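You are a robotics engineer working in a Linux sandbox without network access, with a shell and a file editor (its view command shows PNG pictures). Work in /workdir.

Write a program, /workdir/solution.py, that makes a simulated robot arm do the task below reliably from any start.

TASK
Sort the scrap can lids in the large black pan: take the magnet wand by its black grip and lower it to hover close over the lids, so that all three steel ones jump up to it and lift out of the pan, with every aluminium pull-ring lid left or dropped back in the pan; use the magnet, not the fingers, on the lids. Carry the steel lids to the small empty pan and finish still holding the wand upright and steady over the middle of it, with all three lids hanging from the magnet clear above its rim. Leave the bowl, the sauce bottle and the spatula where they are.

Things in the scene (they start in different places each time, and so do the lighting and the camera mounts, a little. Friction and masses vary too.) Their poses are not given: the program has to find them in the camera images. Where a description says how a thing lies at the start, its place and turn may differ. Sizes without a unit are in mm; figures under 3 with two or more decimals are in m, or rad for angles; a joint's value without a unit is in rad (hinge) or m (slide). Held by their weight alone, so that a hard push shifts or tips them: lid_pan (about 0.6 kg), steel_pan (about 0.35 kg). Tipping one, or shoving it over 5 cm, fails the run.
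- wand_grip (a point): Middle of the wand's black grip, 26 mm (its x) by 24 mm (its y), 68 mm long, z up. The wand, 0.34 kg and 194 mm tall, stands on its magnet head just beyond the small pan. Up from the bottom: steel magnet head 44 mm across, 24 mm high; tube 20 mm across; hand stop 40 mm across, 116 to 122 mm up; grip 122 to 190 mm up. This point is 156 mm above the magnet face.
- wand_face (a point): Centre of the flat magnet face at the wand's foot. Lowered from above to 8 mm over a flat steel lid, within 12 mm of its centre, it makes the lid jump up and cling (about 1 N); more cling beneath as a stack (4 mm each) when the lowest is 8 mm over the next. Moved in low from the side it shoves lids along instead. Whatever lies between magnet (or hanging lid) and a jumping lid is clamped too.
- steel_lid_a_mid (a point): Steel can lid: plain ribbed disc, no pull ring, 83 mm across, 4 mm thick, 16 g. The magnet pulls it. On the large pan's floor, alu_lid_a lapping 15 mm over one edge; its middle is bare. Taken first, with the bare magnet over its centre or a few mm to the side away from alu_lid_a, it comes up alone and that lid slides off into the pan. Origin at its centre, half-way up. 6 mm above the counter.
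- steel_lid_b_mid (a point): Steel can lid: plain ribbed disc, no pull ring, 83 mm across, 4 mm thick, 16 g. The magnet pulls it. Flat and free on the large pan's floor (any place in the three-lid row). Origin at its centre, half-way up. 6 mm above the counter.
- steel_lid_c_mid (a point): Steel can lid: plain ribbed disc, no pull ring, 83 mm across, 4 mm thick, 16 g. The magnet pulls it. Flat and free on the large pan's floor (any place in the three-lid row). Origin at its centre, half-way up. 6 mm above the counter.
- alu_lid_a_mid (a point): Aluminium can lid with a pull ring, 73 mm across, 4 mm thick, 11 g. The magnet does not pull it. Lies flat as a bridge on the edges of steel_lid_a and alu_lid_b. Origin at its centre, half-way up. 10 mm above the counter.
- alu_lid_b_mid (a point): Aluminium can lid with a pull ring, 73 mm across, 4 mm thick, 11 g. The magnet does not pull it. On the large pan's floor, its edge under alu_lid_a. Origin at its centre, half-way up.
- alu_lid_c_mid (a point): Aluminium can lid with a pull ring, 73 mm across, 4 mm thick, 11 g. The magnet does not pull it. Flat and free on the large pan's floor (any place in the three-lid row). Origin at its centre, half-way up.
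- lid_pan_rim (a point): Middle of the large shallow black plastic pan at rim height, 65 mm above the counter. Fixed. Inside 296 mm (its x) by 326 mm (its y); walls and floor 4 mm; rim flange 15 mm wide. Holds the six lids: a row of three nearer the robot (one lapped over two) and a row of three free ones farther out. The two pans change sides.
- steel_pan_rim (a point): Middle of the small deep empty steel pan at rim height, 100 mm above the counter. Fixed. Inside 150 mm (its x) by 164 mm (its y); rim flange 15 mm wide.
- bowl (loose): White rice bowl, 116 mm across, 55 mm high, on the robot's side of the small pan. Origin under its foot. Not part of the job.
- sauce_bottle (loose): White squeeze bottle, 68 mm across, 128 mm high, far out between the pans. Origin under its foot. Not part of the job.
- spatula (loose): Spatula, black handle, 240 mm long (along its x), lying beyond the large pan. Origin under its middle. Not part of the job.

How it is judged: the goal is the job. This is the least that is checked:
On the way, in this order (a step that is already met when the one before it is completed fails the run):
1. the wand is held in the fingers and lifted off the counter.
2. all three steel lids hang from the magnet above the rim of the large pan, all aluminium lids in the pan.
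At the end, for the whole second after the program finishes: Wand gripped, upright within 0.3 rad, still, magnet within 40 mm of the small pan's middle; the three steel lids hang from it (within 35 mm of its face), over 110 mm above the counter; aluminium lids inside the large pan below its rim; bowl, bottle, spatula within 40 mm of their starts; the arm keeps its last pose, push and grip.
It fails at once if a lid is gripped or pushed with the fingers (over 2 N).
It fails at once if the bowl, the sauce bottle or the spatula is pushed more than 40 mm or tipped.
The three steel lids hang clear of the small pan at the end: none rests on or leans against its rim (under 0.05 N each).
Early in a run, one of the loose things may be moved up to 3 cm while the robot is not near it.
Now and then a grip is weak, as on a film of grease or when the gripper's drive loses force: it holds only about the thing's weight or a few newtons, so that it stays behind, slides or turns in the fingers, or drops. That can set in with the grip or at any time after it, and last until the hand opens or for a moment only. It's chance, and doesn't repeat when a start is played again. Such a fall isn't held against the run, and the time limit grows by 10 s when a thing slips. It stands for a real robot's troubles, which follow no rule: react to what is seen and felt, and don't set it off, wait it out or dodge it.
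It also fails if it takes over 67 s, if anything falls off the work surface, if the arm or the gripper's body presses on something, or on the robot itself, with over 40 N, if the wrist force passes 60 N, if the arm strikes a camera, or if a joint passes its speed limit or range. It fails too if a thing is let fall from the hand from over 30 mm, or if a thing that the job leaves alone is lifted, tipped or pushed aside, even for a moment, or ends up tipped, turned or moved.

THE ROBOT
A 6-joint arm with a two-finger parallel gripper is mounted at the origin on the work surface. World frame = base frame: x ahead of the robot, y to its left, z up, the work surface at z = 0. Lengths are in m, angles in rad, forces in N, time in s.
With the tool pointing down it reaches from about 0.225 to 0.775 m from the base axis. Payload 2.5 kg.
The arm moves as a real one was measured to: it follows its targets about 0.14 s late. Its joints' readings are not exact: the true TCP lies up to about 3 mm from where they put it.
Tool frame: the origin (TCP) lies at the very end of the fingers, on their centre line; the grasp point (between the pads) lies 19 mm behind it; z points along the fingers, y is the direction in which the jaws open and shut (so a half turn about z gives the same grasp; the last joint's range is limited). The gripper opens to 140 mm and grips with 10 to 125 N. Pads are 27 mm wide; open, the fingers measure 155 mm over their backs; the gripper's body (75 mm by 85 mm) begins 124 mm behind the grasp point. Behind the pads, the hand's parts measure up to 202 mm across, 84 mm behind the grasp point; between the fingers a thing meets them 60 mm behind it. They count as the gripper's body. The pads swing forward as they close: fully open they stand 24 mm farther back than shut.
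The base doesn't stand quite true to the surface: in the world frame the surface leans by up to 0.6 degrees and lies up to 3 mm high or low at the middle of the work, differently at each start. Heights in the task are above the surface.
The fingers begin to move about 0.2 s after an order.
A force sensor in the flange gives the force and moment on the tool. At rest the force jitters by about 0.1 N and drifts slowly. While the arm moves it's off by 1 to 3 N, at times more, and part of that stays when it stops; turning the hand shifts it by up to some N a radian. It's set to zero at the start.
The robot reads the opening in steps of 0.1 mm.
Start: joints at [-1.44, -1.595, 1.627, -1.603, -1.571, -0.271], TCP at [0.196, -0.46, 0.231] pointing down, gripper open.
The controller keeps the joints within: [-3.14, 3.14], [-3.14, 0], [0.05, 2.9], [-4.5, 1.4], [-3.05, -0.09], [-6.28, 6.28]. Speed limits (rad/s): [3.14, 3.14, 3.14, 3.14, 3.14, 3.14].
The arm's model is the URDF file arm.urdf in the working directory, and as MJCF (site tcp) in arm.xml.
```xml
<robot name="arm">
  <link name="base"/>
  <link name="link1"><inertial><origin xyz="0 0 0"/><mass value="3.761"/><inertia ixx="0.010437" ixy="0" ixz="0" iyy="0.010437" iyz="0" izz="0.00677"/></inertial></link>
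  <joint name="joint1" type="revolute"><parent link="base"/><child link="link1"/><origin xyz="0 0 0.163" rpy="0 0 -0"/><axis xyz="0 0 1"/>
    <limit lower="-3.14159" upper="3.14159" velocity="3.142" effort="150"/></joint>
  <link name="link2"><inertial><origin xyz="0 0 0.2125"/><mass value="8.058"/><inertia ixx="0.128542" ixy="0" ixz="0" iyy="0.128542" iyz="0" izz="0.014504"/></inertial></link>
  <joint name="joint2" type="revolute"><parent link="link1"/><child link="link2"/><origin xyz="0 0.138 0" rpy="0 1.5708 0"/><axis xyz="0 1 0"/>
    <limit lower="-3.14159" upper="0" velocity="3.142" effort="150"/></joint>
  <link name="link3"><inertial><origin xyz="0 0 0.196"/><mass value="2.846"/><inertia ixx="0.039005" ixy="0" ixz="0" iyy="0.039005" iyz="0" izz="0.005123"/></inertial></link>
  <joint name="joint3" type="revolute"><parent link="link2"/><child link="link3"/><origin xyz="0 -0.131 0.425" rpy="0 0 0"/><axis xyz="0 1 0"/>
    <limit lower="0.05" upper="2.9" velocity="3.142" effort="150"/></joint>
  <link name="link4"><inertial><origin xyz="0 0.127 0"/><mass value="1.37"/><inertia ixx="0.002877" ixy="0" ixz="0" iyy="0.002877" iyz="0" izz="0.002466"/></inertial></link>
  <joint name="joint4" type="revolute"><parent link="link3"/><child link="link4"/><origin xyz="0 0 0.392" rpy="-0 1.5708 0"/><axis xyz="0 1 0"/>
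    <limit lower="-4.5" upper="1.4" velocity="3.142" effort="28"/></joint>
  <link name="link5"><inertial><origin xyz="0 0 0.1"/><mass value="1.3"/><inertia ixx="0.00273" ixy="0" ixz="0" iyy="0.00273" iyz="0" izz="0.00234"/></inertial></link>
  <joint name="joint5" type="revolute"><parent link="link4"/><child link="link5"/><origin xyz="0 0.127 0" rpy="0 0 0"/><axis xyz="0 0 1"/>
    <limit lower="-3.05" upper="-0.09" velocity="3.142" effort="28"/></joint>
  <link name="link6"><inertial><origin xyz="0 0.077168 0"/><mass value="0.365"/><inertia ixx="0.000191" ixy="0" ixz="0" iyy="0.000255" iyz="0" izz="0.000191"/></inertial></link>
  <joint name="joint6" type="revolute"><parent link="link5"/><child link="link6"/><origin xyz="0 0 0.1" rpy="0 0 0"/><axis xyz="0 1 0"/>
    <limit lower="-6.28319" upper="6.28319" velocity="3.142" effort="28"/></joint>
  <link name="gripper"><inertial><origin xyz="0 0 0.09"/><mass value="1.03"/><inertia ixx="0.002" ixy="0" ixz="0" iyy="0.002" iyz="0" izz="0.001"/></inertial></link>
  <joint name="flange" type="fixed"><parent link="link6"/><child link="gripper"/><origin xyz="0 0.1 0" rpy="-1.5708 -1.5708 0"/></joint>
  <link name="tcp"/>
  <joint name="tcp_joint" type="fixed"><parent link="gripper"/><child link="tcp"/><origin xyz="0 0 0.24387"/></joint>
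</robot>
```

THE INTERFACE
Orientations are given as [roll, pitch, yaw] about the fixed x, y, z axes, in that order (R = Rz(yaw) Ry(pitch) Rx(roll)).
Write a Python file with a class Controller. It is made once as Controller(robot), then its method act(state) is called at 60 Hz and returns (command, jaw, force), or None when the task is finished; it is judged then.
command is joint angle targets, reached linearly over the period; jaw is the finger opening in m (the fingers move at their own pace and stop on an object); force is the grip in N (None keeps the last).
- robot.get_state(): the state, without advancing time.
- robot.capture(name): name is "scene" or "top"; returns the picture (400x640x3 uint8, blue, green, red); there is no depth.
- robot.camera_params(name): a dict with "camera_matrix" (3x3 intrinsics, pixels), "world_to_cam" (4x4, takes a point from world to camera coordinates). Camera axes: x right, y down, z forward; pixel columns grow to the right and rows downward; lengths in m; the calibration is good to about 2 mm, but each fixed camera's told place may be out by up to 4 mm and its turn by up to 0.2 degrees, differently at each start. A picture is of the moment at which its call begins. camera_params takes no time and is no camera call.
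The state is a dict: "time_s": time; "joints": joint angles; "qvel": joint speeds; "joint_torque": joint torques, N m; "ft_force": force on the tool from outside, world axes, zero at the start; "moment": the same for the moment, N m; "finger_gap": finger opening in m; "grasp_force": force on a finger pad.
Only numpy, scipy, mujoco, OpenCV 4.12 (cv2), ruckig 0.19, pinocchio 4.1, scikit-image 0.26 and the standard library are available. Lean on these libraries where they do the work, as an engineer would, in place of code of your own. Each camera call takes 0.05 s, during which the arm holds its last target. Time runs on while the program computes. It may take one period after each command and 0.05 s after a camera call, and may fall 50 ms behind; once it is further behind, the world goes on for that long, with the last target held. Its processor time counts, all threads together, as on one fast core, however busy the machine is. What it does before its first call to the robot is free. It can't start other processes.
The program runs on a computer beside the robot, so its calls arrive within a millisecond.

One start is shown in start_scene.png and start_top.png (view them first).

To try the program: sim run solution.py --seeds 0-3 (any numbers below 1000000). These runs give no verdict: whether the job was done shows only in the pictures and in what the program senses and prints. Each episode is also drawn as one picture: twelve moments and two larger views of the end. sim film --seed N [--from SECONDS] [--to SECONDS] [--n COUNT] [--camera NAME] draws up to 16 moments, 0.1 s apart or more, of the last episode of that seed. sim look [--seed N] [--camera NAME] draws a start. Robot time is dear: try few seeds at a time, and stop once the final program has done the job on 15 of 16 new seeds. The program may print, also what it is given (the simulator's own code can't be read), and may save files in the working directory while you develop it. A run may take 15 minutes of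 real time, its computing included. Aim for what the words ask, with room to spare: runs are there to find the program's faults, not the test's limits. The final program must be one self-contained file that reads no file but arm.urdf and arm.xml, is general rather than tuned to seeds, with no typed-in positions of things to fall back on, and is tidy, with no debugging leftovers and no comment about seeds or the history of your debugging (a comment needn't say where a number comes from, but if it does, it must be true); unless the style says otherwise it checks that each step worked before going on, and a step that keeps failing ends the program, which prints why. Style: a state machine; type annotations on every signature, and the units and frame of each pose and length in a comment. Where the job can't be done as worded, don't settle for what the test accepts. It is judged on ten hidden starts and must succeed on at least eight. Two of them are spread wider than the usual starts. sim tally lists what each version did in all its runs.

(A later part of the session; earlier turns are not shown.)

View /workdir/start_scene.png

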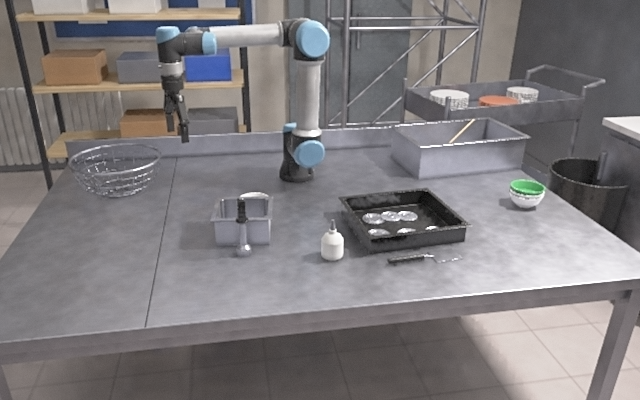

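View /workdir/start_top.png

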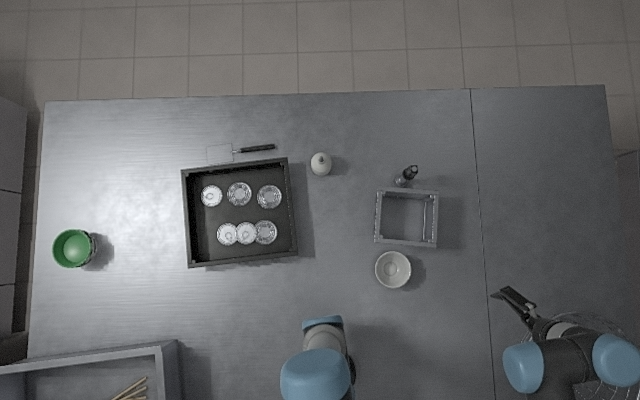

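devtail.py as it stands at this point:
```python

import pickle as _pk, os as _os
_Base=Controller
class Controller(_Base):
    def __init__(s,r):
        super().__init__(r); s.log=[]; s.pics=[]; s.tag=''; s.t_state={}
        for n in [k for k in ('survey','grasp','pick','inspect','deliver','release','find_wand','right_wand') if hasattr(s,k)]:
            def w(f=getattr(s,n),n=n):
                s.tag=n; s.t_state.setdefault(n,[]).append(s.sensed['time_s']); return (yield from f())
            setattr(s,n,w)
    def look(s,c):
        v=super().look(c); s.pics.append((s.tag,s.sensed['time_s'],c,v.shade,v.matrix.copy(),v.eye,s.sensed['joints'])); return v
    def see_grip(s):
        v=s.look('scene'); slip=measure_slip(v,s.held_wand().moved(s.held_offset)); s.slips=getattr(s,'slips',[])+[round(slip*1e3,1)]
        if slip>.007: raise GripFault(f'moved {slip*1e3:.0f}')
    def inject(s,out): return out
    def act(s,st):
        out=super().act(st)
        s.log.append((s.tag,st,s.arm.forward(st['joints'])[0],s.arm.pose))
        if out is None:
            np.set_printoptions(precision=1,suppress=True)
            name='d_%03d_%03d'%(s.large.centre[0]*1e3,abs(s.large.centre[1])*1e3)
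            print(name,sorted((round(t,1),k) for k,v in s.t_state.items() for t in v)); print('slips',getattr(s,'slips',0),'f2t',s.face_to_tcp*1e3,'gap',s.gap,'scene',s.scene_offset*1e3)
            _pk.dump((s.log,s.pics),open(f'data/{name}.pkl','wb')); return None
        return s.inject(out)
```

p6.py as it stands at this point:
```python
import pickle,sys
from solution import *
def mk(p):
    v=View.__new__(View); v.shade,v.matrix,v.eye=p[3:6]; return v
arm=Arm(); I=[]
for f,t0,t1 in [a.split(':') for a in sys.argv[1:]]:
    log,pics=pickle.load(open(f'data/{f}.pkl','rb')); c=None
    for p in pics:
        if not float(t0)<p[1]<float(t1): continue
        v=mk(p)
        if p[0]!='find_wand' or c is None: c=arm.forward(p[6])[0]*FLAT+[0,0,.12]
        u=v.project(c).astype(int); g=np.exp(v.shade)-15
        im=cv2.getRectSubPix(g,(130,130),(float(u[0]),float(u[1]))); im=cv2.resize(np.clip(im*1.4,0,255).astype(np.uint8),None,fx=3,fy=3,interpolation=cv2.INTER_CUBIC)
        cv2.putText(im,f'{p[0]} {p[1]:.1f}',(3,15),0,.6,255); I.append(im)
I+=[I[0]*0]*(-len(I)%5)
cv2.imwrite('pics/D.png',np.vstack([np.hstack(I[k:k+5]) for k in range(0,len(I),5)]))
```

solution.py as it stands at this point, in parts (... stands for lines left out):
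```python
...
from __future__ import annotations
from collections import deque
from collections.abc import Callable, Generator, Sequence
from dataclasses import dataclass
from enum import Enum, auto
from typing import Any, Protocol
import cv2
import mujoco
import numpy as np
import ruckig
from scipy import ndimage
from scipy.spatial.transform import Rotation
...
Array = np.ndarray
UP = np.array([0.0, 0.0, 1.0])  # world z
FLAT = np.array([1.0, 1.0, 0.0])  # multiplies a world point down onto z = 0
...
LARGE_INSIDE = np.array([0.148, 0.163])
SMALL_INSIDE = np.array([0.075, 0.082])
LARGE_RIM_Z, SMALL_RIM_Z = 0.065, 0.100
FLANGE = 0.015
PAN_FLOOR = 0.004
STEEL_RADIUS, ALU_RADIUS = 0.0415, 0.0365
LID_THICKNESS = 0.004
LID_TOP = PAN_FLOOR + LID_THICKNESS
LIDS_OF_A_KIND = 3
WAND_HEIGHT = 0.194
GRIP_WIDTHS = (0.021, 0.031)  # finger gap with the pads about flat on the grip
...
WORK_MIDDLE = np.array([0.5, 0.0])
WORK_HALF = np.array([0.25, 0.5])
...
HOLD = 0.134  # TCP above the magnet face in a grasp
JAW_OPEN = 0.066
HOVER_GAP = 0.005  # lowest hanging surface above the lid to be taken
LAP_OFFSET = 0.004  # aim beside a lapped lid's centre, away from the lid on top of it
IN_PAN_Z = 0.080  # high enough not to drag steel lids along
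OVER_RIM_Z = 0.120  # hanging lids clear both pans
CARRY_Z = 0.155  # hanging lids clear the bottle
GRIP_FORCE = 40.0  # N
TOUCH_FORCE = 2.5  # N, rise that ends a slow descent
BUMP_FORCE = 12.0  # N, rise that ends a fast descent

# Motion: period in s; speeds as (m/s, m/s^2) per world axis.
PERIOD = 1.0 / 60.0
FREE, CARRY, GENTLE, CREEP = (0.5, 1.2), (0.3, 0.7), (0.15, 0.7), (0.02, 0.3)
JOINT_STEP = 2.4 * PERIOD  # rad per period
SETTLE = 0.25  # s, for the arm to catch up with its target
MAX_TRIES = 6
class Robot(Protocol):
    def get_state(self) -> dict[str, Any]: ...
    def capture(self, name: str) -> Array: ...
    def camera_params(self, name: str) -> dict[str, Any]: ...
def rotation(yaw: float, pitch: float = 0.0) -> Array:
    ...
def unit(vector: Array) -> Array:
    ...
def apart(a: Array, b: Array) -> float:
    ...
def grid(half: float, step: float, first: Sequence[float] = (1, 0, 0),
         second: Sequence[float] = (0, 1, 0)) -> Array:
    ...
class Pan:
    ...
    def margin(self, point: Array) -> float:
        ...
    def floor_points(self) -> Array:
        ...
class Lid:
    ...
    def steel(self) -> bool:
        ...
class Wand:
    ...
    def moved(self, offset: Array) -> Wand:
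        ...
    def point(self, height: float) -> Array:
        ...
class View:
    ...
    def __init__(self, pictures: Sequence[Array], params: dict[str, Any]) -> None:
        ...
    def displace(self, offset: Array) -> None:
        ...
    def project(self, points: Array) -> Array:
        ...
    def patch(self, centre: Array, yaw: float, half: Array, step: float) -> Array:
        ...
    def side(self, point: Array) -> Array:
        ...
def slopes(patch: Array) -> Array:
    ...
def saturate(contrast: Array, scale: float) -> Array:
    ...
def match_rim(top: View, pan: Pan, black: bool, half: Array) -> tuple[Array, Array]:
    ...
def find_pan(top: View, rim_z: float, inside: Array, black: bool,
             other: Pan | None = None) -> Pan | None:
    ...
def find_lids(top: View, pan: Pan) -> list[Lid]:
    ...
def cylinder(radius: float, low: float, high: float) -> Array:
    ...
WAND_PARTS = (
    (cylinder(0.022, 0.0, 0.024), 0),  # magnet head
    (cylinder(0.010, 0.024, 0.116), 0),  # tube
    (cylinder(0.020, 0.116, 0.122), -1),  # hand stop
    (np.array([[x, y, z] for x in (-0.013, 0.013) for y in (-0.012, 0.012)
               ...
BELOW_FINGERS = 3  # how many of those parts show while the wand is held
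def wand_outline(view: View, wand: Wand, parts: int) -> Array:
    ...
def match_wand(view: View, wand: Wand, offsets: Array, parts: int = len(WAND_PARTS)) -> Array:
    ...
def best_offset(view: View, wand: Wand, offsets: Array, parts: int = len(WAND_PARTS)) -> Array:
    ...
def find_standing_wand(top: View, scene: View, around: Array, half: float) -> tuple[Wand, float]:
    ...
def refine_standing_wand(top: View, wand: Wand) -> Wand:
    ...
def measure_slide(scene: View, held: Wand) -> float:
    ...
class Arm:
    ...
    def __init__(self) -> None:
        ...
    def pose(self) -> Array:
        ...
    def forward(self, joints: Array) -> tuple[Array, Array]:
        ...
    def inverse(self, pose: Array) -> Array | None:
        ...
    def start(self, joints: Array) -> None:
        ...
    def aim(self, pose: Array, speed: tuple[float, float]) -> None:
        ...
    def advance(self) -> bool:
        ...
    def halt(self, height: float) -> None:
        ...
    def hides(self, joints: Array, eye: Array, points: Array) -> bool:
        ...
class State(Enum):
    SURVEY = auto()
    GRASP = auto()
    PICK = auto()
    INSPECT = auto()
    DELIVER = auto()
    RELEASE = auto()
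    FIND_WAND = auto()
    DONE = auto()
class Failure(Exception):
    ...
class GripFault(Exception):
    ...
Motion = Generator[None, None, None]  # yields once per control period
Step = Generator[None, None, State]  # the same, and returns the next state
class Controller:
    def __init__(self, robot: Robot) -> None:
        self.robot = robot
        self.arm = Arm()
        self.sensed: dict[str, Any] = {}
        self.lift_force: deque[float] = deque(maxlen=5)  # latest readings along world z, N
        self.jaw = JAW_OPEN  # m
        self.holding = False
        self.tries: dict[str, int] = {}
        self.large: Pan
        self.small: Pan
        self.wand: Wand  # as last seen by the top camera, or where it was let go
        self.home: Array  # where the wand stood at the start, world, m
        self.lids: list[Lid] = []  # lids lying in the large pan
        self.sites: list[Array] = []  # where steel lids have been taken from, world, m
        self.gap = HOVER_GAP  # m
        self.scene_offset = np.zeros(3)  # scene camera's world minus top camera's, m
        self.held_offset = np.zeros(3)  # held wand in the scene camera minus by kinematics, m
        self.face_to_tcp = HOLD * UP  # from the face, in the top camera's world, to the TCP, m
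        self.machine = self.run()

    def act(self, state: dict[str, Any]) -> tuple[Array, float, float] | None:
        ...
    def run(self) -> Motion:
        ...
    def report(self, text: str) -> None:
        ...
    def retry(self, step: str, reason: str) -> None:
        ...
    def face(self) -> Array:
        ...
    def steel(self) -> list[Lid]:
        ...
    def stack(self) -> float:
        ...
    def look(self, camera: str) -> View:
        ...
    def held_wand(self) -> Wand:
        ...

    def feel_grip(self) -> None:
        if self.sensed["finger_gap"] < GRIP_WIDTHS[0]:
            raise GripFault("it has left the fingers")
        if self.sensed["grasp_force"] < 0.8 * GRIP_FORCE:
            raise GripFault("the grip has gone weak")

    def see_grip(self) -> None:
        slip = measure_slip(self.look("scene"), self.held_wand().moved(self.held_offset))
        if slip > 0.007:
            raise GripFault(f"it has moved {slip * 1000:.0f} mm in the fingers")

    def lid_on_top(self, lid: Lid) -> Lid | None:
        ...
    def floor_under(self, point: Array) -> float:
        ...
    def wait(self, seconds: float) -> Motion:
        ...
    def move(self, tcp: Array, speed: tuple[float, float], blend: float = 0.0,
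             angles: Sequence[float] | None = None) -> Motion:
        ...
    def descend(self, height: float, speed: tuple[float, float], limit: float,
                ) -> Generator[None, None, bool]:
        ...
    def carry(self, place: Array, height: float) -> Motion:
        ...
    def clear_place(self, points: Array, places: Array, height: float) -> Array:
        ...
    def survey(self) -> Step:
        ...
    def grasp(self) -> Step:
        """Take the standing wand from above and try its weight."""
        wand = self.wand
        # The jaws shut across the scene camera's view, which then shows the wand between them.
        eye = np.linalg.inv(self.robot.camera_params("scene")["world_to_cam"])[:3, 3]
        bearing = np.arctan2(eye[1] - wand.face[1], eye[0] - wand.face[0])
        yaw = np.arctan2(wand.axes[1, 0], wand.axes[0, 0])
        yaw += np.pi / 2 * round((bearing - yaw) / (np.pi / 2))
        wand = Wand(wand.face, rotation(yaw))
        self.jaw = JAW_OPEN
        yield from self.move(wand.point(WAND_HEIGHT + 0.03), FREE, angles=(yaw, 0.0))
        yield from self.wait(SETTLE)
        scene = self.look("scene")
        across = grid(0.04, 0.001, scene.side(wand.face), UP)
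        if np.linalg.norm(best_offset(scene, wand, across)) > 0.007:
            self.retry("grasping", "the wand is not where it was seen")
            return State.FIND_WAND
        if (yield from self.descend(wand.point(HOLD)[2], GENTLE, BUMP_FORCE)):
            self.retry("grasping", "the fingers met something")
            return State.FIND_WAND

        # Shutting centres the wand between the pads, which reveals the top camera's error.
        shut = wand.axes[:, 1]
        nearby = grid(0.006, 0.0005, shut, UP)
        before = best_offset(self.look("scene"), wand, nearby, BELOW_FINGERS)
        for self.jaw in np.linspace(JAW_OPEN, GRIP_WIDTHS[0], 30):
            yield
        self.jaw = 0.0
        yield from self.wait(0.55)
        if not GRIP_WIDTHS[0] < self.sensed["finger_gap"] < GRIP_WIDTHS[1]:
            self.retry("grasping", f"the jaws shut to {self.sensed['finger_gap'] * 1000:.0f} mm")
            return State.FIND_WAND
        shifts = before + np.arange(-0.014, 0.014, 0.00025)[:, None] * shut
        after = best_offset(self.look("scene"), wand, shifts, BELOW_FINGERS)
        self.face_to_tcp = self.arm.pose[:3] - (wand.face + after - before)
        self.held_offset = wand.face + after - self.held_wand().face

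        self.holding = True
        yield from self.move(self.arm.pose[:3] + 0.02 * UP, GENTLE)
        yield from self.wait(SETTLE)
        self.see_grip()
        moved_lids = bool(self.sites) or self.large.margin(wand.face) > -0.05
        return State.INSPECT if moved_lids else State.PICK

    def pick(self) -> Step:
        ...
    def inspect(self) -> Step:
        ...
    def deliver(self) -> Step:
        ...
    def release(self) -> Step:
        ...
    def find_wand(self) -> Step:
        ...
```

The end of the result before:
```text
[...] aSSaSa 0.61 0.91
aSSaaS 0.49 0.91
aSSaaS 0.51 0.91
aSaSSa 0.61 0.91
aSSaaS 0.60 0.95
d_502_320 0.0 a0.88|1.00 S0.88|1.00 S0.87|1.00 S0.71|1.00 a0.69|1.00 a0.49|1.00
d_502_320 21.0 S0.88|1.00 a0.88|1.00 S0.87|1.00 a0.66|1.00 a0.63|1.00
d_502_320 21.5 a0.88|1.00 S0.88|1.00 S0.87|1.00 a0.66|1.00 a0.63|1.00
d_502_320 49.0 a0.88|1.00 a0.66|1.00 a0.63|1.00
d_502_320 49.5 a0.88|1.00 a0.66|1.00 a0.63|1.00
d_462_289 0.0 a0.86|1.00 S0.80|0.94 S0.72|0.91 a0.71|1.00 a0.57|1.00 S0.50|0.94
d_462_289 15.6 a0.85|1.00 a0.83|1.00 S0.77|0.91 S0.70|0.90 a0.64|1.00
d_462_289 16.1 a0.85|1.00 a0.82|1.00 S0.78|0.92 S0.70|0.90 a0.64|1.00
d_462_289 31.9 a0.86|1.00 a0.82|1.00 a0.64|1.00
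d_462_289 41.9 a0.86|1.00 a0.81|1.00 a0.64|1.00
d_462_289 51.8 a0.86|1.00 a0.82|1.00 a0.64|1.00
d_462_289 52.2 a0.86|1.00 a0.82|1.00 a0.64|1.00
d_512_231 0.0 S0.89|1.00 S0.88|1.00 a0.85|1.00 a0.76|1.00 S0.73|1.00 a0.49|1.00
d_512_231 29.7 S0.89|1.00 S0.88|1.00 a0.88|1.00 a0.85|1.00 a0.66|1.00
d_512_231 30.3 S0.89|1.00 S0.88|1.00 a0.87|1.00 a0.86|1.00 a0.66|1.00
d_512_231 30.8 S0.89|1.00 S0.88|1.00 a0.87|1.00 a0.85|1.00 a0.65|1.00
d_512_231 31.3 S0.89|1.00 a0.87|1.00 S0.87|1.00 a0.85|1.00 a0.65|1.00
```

```bash
cd /workdir; python - <<'E'
s=open('solution.py').read()
s=s.replace('''        slip = measure_slip(self.look("scene"), self.held_wand().moved(self.held_offset))
        if slip > 0.007:
            raise GripFault(f"it has moved {slip * 1000:.0f} mm in the fingers")
''','''        self.slide = measure_slide(self.look("scene"), self.held_wand().moved(self.held_offset))
        if self.slide > MAX_SLIDE:
            raise GripFault(f"it has slid {self.slide * 1000:.0f} mm in the fingers")
''')
s=s.replace('''GRIP_FORCE = 40.0''','''MAX_SLIDE = 0.009  # in the fingers
GRIP_FORCE = 40.0''')
s=s.replace('''        after = best_offset(self.look("scene"), wand, shifts, BELOW_FINGERS)
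''','''        scene = self.look("scene")
        after = best_offset(scene, wand, shifts, BELOW_FINGERS)
''').replace('''        self.held_offset = wand.face + after - self.held_wand().face
''','''        seen = wand.moved(after)
        self.held_offset = seen.face - measure_slide(scene, seen) * UP - self.held_wand().face
        self.slide = 0.0
''').replace('''        self.face_to_tcp = HOLD''','''        self.slide = 0.0  # of the wand down through the fingers, as last seen, m
        self.face_to_tcp = HOLD''')
s=s.replace('''self.sensed["grasp_force"] < 0.8''','''np.median(self.pad_force) < 0.8''').replace('''        self.jaw = JAW_OPEN  # m
''','''        self.pad_force: deque[float] = deque(maxlen=5)  # latest readings, N
        self.jaw = JAW_OPEN  # m
''').replace('''        try:
            next(''','''        self.pad_force.append(state["grasp_force"])
        try:
            next(''')
open('solution.py','w').write(s)
s=open('devtail.py').read()
a=s.index("    def see_grip"); b=s.index("    def inject")
s=s[:a]+'''    def see_grip(s):
        try: super().see_grip()
        finally: s.slips=getattr(s,'slips',[])+[round(s.slide*1e3)]
'''+s[b:]
open('devtail.py','w').write(s)
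E
cat > mkdrop.py <<'E'
import sys
state,idx,dt,dur,stop=sys.argv[1:6]
open('dev.py','w').write(open('solution.py').read()+open('devtail.py').read()+f'''
    def inject(s,out):
        T=s.t_state.get('{state}',[]); t=s.sensed['time_s']
        if len(T)>{idx} and 0<t-T[{idx}]-{dt}<{dur}:
            if not hasattr(s,'said'): s.said=1; print('INJECT',round(t,2),s.face.round(3))
            return out[0],.030,out[2]
        return out
'''+('''
    def find_wand(s):
        r=yield from super().find_wand()
        return State.DONE if hasattr(s,'said') else r
''' if stop=='1' else ''))
E
mkdir -p drops; run(){ python mkdrop.py $2 $3 $4 0.4 1; sim run dev.py --seeds $1 | grep -v -e peaks -e printed -e '1 run' -e drawn | cut -c1-200; cp $(ls -t data/d_* | head -1) drops/$1.pkl; }
run 5 pick 0 1.9; run 11 inspect 0 0.9; run 25 pick 2 0.5; run 29 inspect 1 1.9; run 36 pick 0 1.2; run 1 pick 1 0.8
```

```text
seed 5: ran (13.18 s, 1.2 s of it while the program computed)
    INJECT 8.53 [0.596 0.035 0.155]
      8.8 s  holding the wand: the grip has gone weak
     11.9 s  done: the steel lids are out of the large pan, held over the small one
    d_542_169 [(0.0, 'grasp'), (0.0, 'survey'), (6.6, 'pick'), (8.8, 'release'), (10.0, 'find_wand')]
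    slips [1] f2t [  0.6   2.2 134. ] gap 0.005 scene [-0.8 -2.4  2. ]
seed 11: ran (18.89 s, 1.14 s of it while the program computed)
    INJECT 14.11 [0.405 0.186 0.155]
     14.4 s  holding the wand: the grip has gone weak
     17.5 s  finding the wand: it is not standing near where it was left
     17.5 s  done: the steel lids are out of the large pan, held over the small one
    d_491_119 [(0.0, 'grasp'), (0.0, 'survey'), (6.0, 'pick'), (13.2, 'inspect'), (14.4, 'release'), (15.5, 'find_wand')]
    slips [-1, -4] f2t [ -0.1  -0.2 134. ] gap 0.005 scene [ 0.2 -5.  -3. ]
seed 25: ran (28.2 s, 1.17 s of it while the program computed)
    INJECT 20.77 [0.488 0.218 0.08 ]
     21.0 s  holding the wand: the grip has gone weak
     26.9 s  done: the steel lids are out of the large pan, held over the small one
    d_419_294 [(0.0, 'grasp'), (0.0, 'survey'), (6.3, 'pick'), (12.8, 'inspect'), (14.9, 'pick'), (20.3, 'pick'), (21.0, 'release'), (24.4, 'find_wand')]
    slips [-1, -4, -4, -1] f2t [  1.1  -3.3 134. ] gap 0.005 scene [-0.1 -1.  -6. ]
seed 29: ran (29.9 s, 1.15 s of it while the program computed)
    INJECT 25.86 [ 0.571 -0.021  0.155]
     26.1 s  holding the wand: the grip has gone weak
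     28.6 s  done: the steel lids are out of the large pan, held over the small one
    d_497_250 [(0.0, 'grasp'), (0.0, 'survey'), (6.3, 'pick'), (12.8, 'inspect'), (14.8, 'pick'), (20.1, 'pick'), (23.9, 'inspect'), (26.1, 'release'), (26.7, 'find_wand')]
    slips [0, -3, -6, -3, -3] f2t [ -0.5  -0.9 134. ] gap 0.005 scene [-0.8 -3.9 -3.5]
seed 36: ran (11.47 s, 1.15 s of it while the program computed)
    INJECT 7.24 [ 0.529 -0.385  0.139]
      7.5 s  holding the wand: the grip has gone weak
     10.2 s  finding the wand: it is not standing near where it was left
     10.2 s  done: the steel lids are out of the large pan, held over the small one
    d_486_114 [(0.0, 'grasp'), (0.0, 'survey'), (6.0, 'pick'), (7.5, 'release'), (8.3, 'find_wand')]
    slips [-1] f2t [  1.1   2.8 134. ] gap 0.005 scene [-0.7  9.  -3.5]
seed 1: ran (20.37 s, 1.12 s of it while the program computed)
    INJECT 15.78 [ 0.394 -0.357  0.155]
     16.0 s  holding the wand: the grip has gone weak
     19.1 s  finding the wand: it is not standing near where it was left
     19.1 s  done: the steel lids are out of the large pan, held over the small one
    d_500_260 [(0.0, 'grasp'), (0.0, 'survey'), (6.4, 'pick'), (12.8, 'inspect'), (15.0, 'pick'), (16.0, 'release'), (17.2, 'find_wand')]
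    slips [0, -2, -7] f2t [  0.6   0.8 134. ] gap 0.005 scene [-1.4 -4.8 -3.5]
```

```bash
cd /workdir; cp data/d_519_239.pkl drops/3.pkl; cp data/d_502_320.pkl drops/28.pkl; cat > p7.py <<'E'
import pickle,sys,glob
from solution import *
I=[]
for f in sys.argv[1:]:
    log,pics=pickle.load(open(f'drops/{f}.pkl','rb'))
    P=[p for p in pics if p[0]=='find_wand'][-2:]
    g=[np.clip((np.exp(p[3])-15)*1.4,0,255).astype(np.uint8) for p in P]
    im=cv2.resize(np.hstack([g[0][125:325,160:500],g[1][130:330,170:490]]),None,fx=1.5,fy=1.5,interpolation=cv2.INTER_CUBIC); cv2.putText(im,f,(3,20),0,.7,0); I.append(im)
I+=[I[0]*0]*(len(I)%2)
cv2.imwrite('pics/D.png',np.vstack([np.hstack(I[k:k+2]) for k in range(0,len(I),2)]))
E
python p7.py 5 11 25 29 36 1
```

View /workdir/pics/D.png

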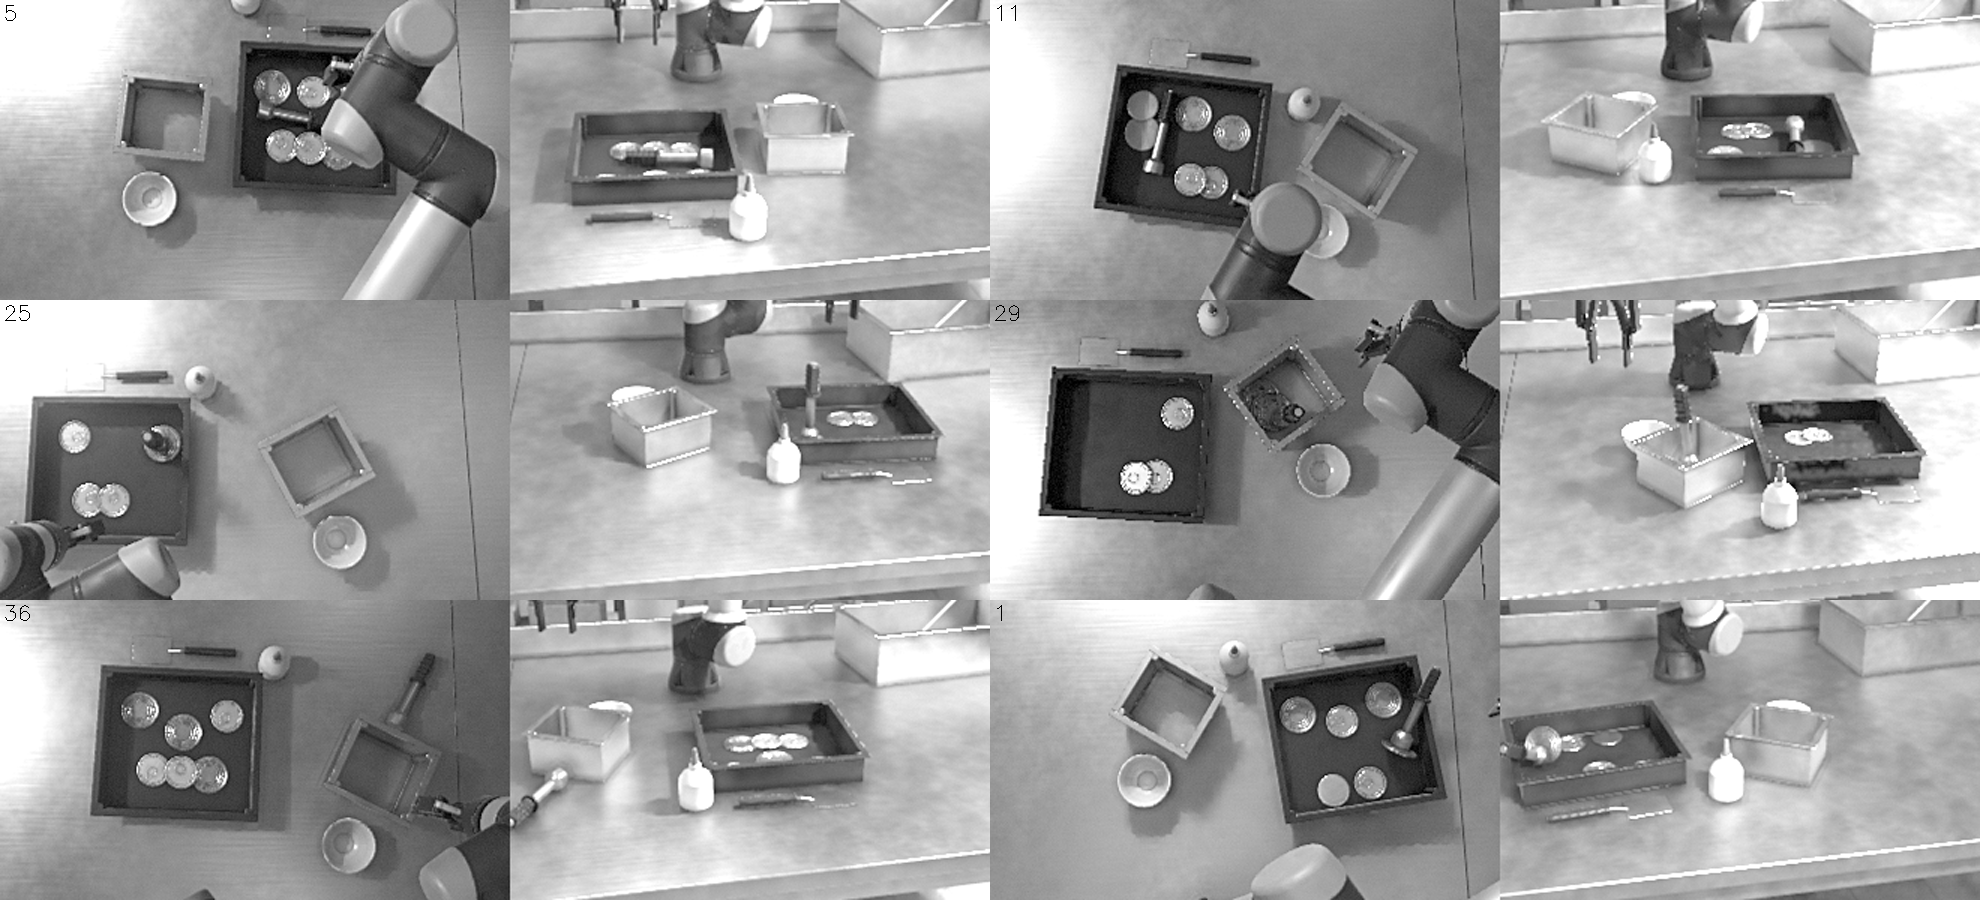

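```bash
cd /workdir; python - <<'E'
import pickle,glob,cv2,numpy as np
I=[]
for f in sorted(glob.glob('data/d_*')):
    log,pics=pickle.load(open(f,'rb'))
    P=[p for p in pics if p[2]=='top']
    a,b=P[0][3],P[1][3]
    im=np.dstack([a,(a+b)/2,b]); im=np.clip((np.exp(im)-15)*1.4,0,255).astype(np.uint8)[110:320,140:510].copy(); cv2.putText(im,f'{f[5:]} {P[1][1]:.0f}',(3,15),0,.5,(0,255,255)); I.append(im)
I+=[I[0]*0]*(-len(I)%4)
cv2.imwrite('pics/D.png',np.vstack([np.hstack(I[k:k+4]) for k in range(0,len(I),4)]))
E
```

View /workdir/pics/D.png

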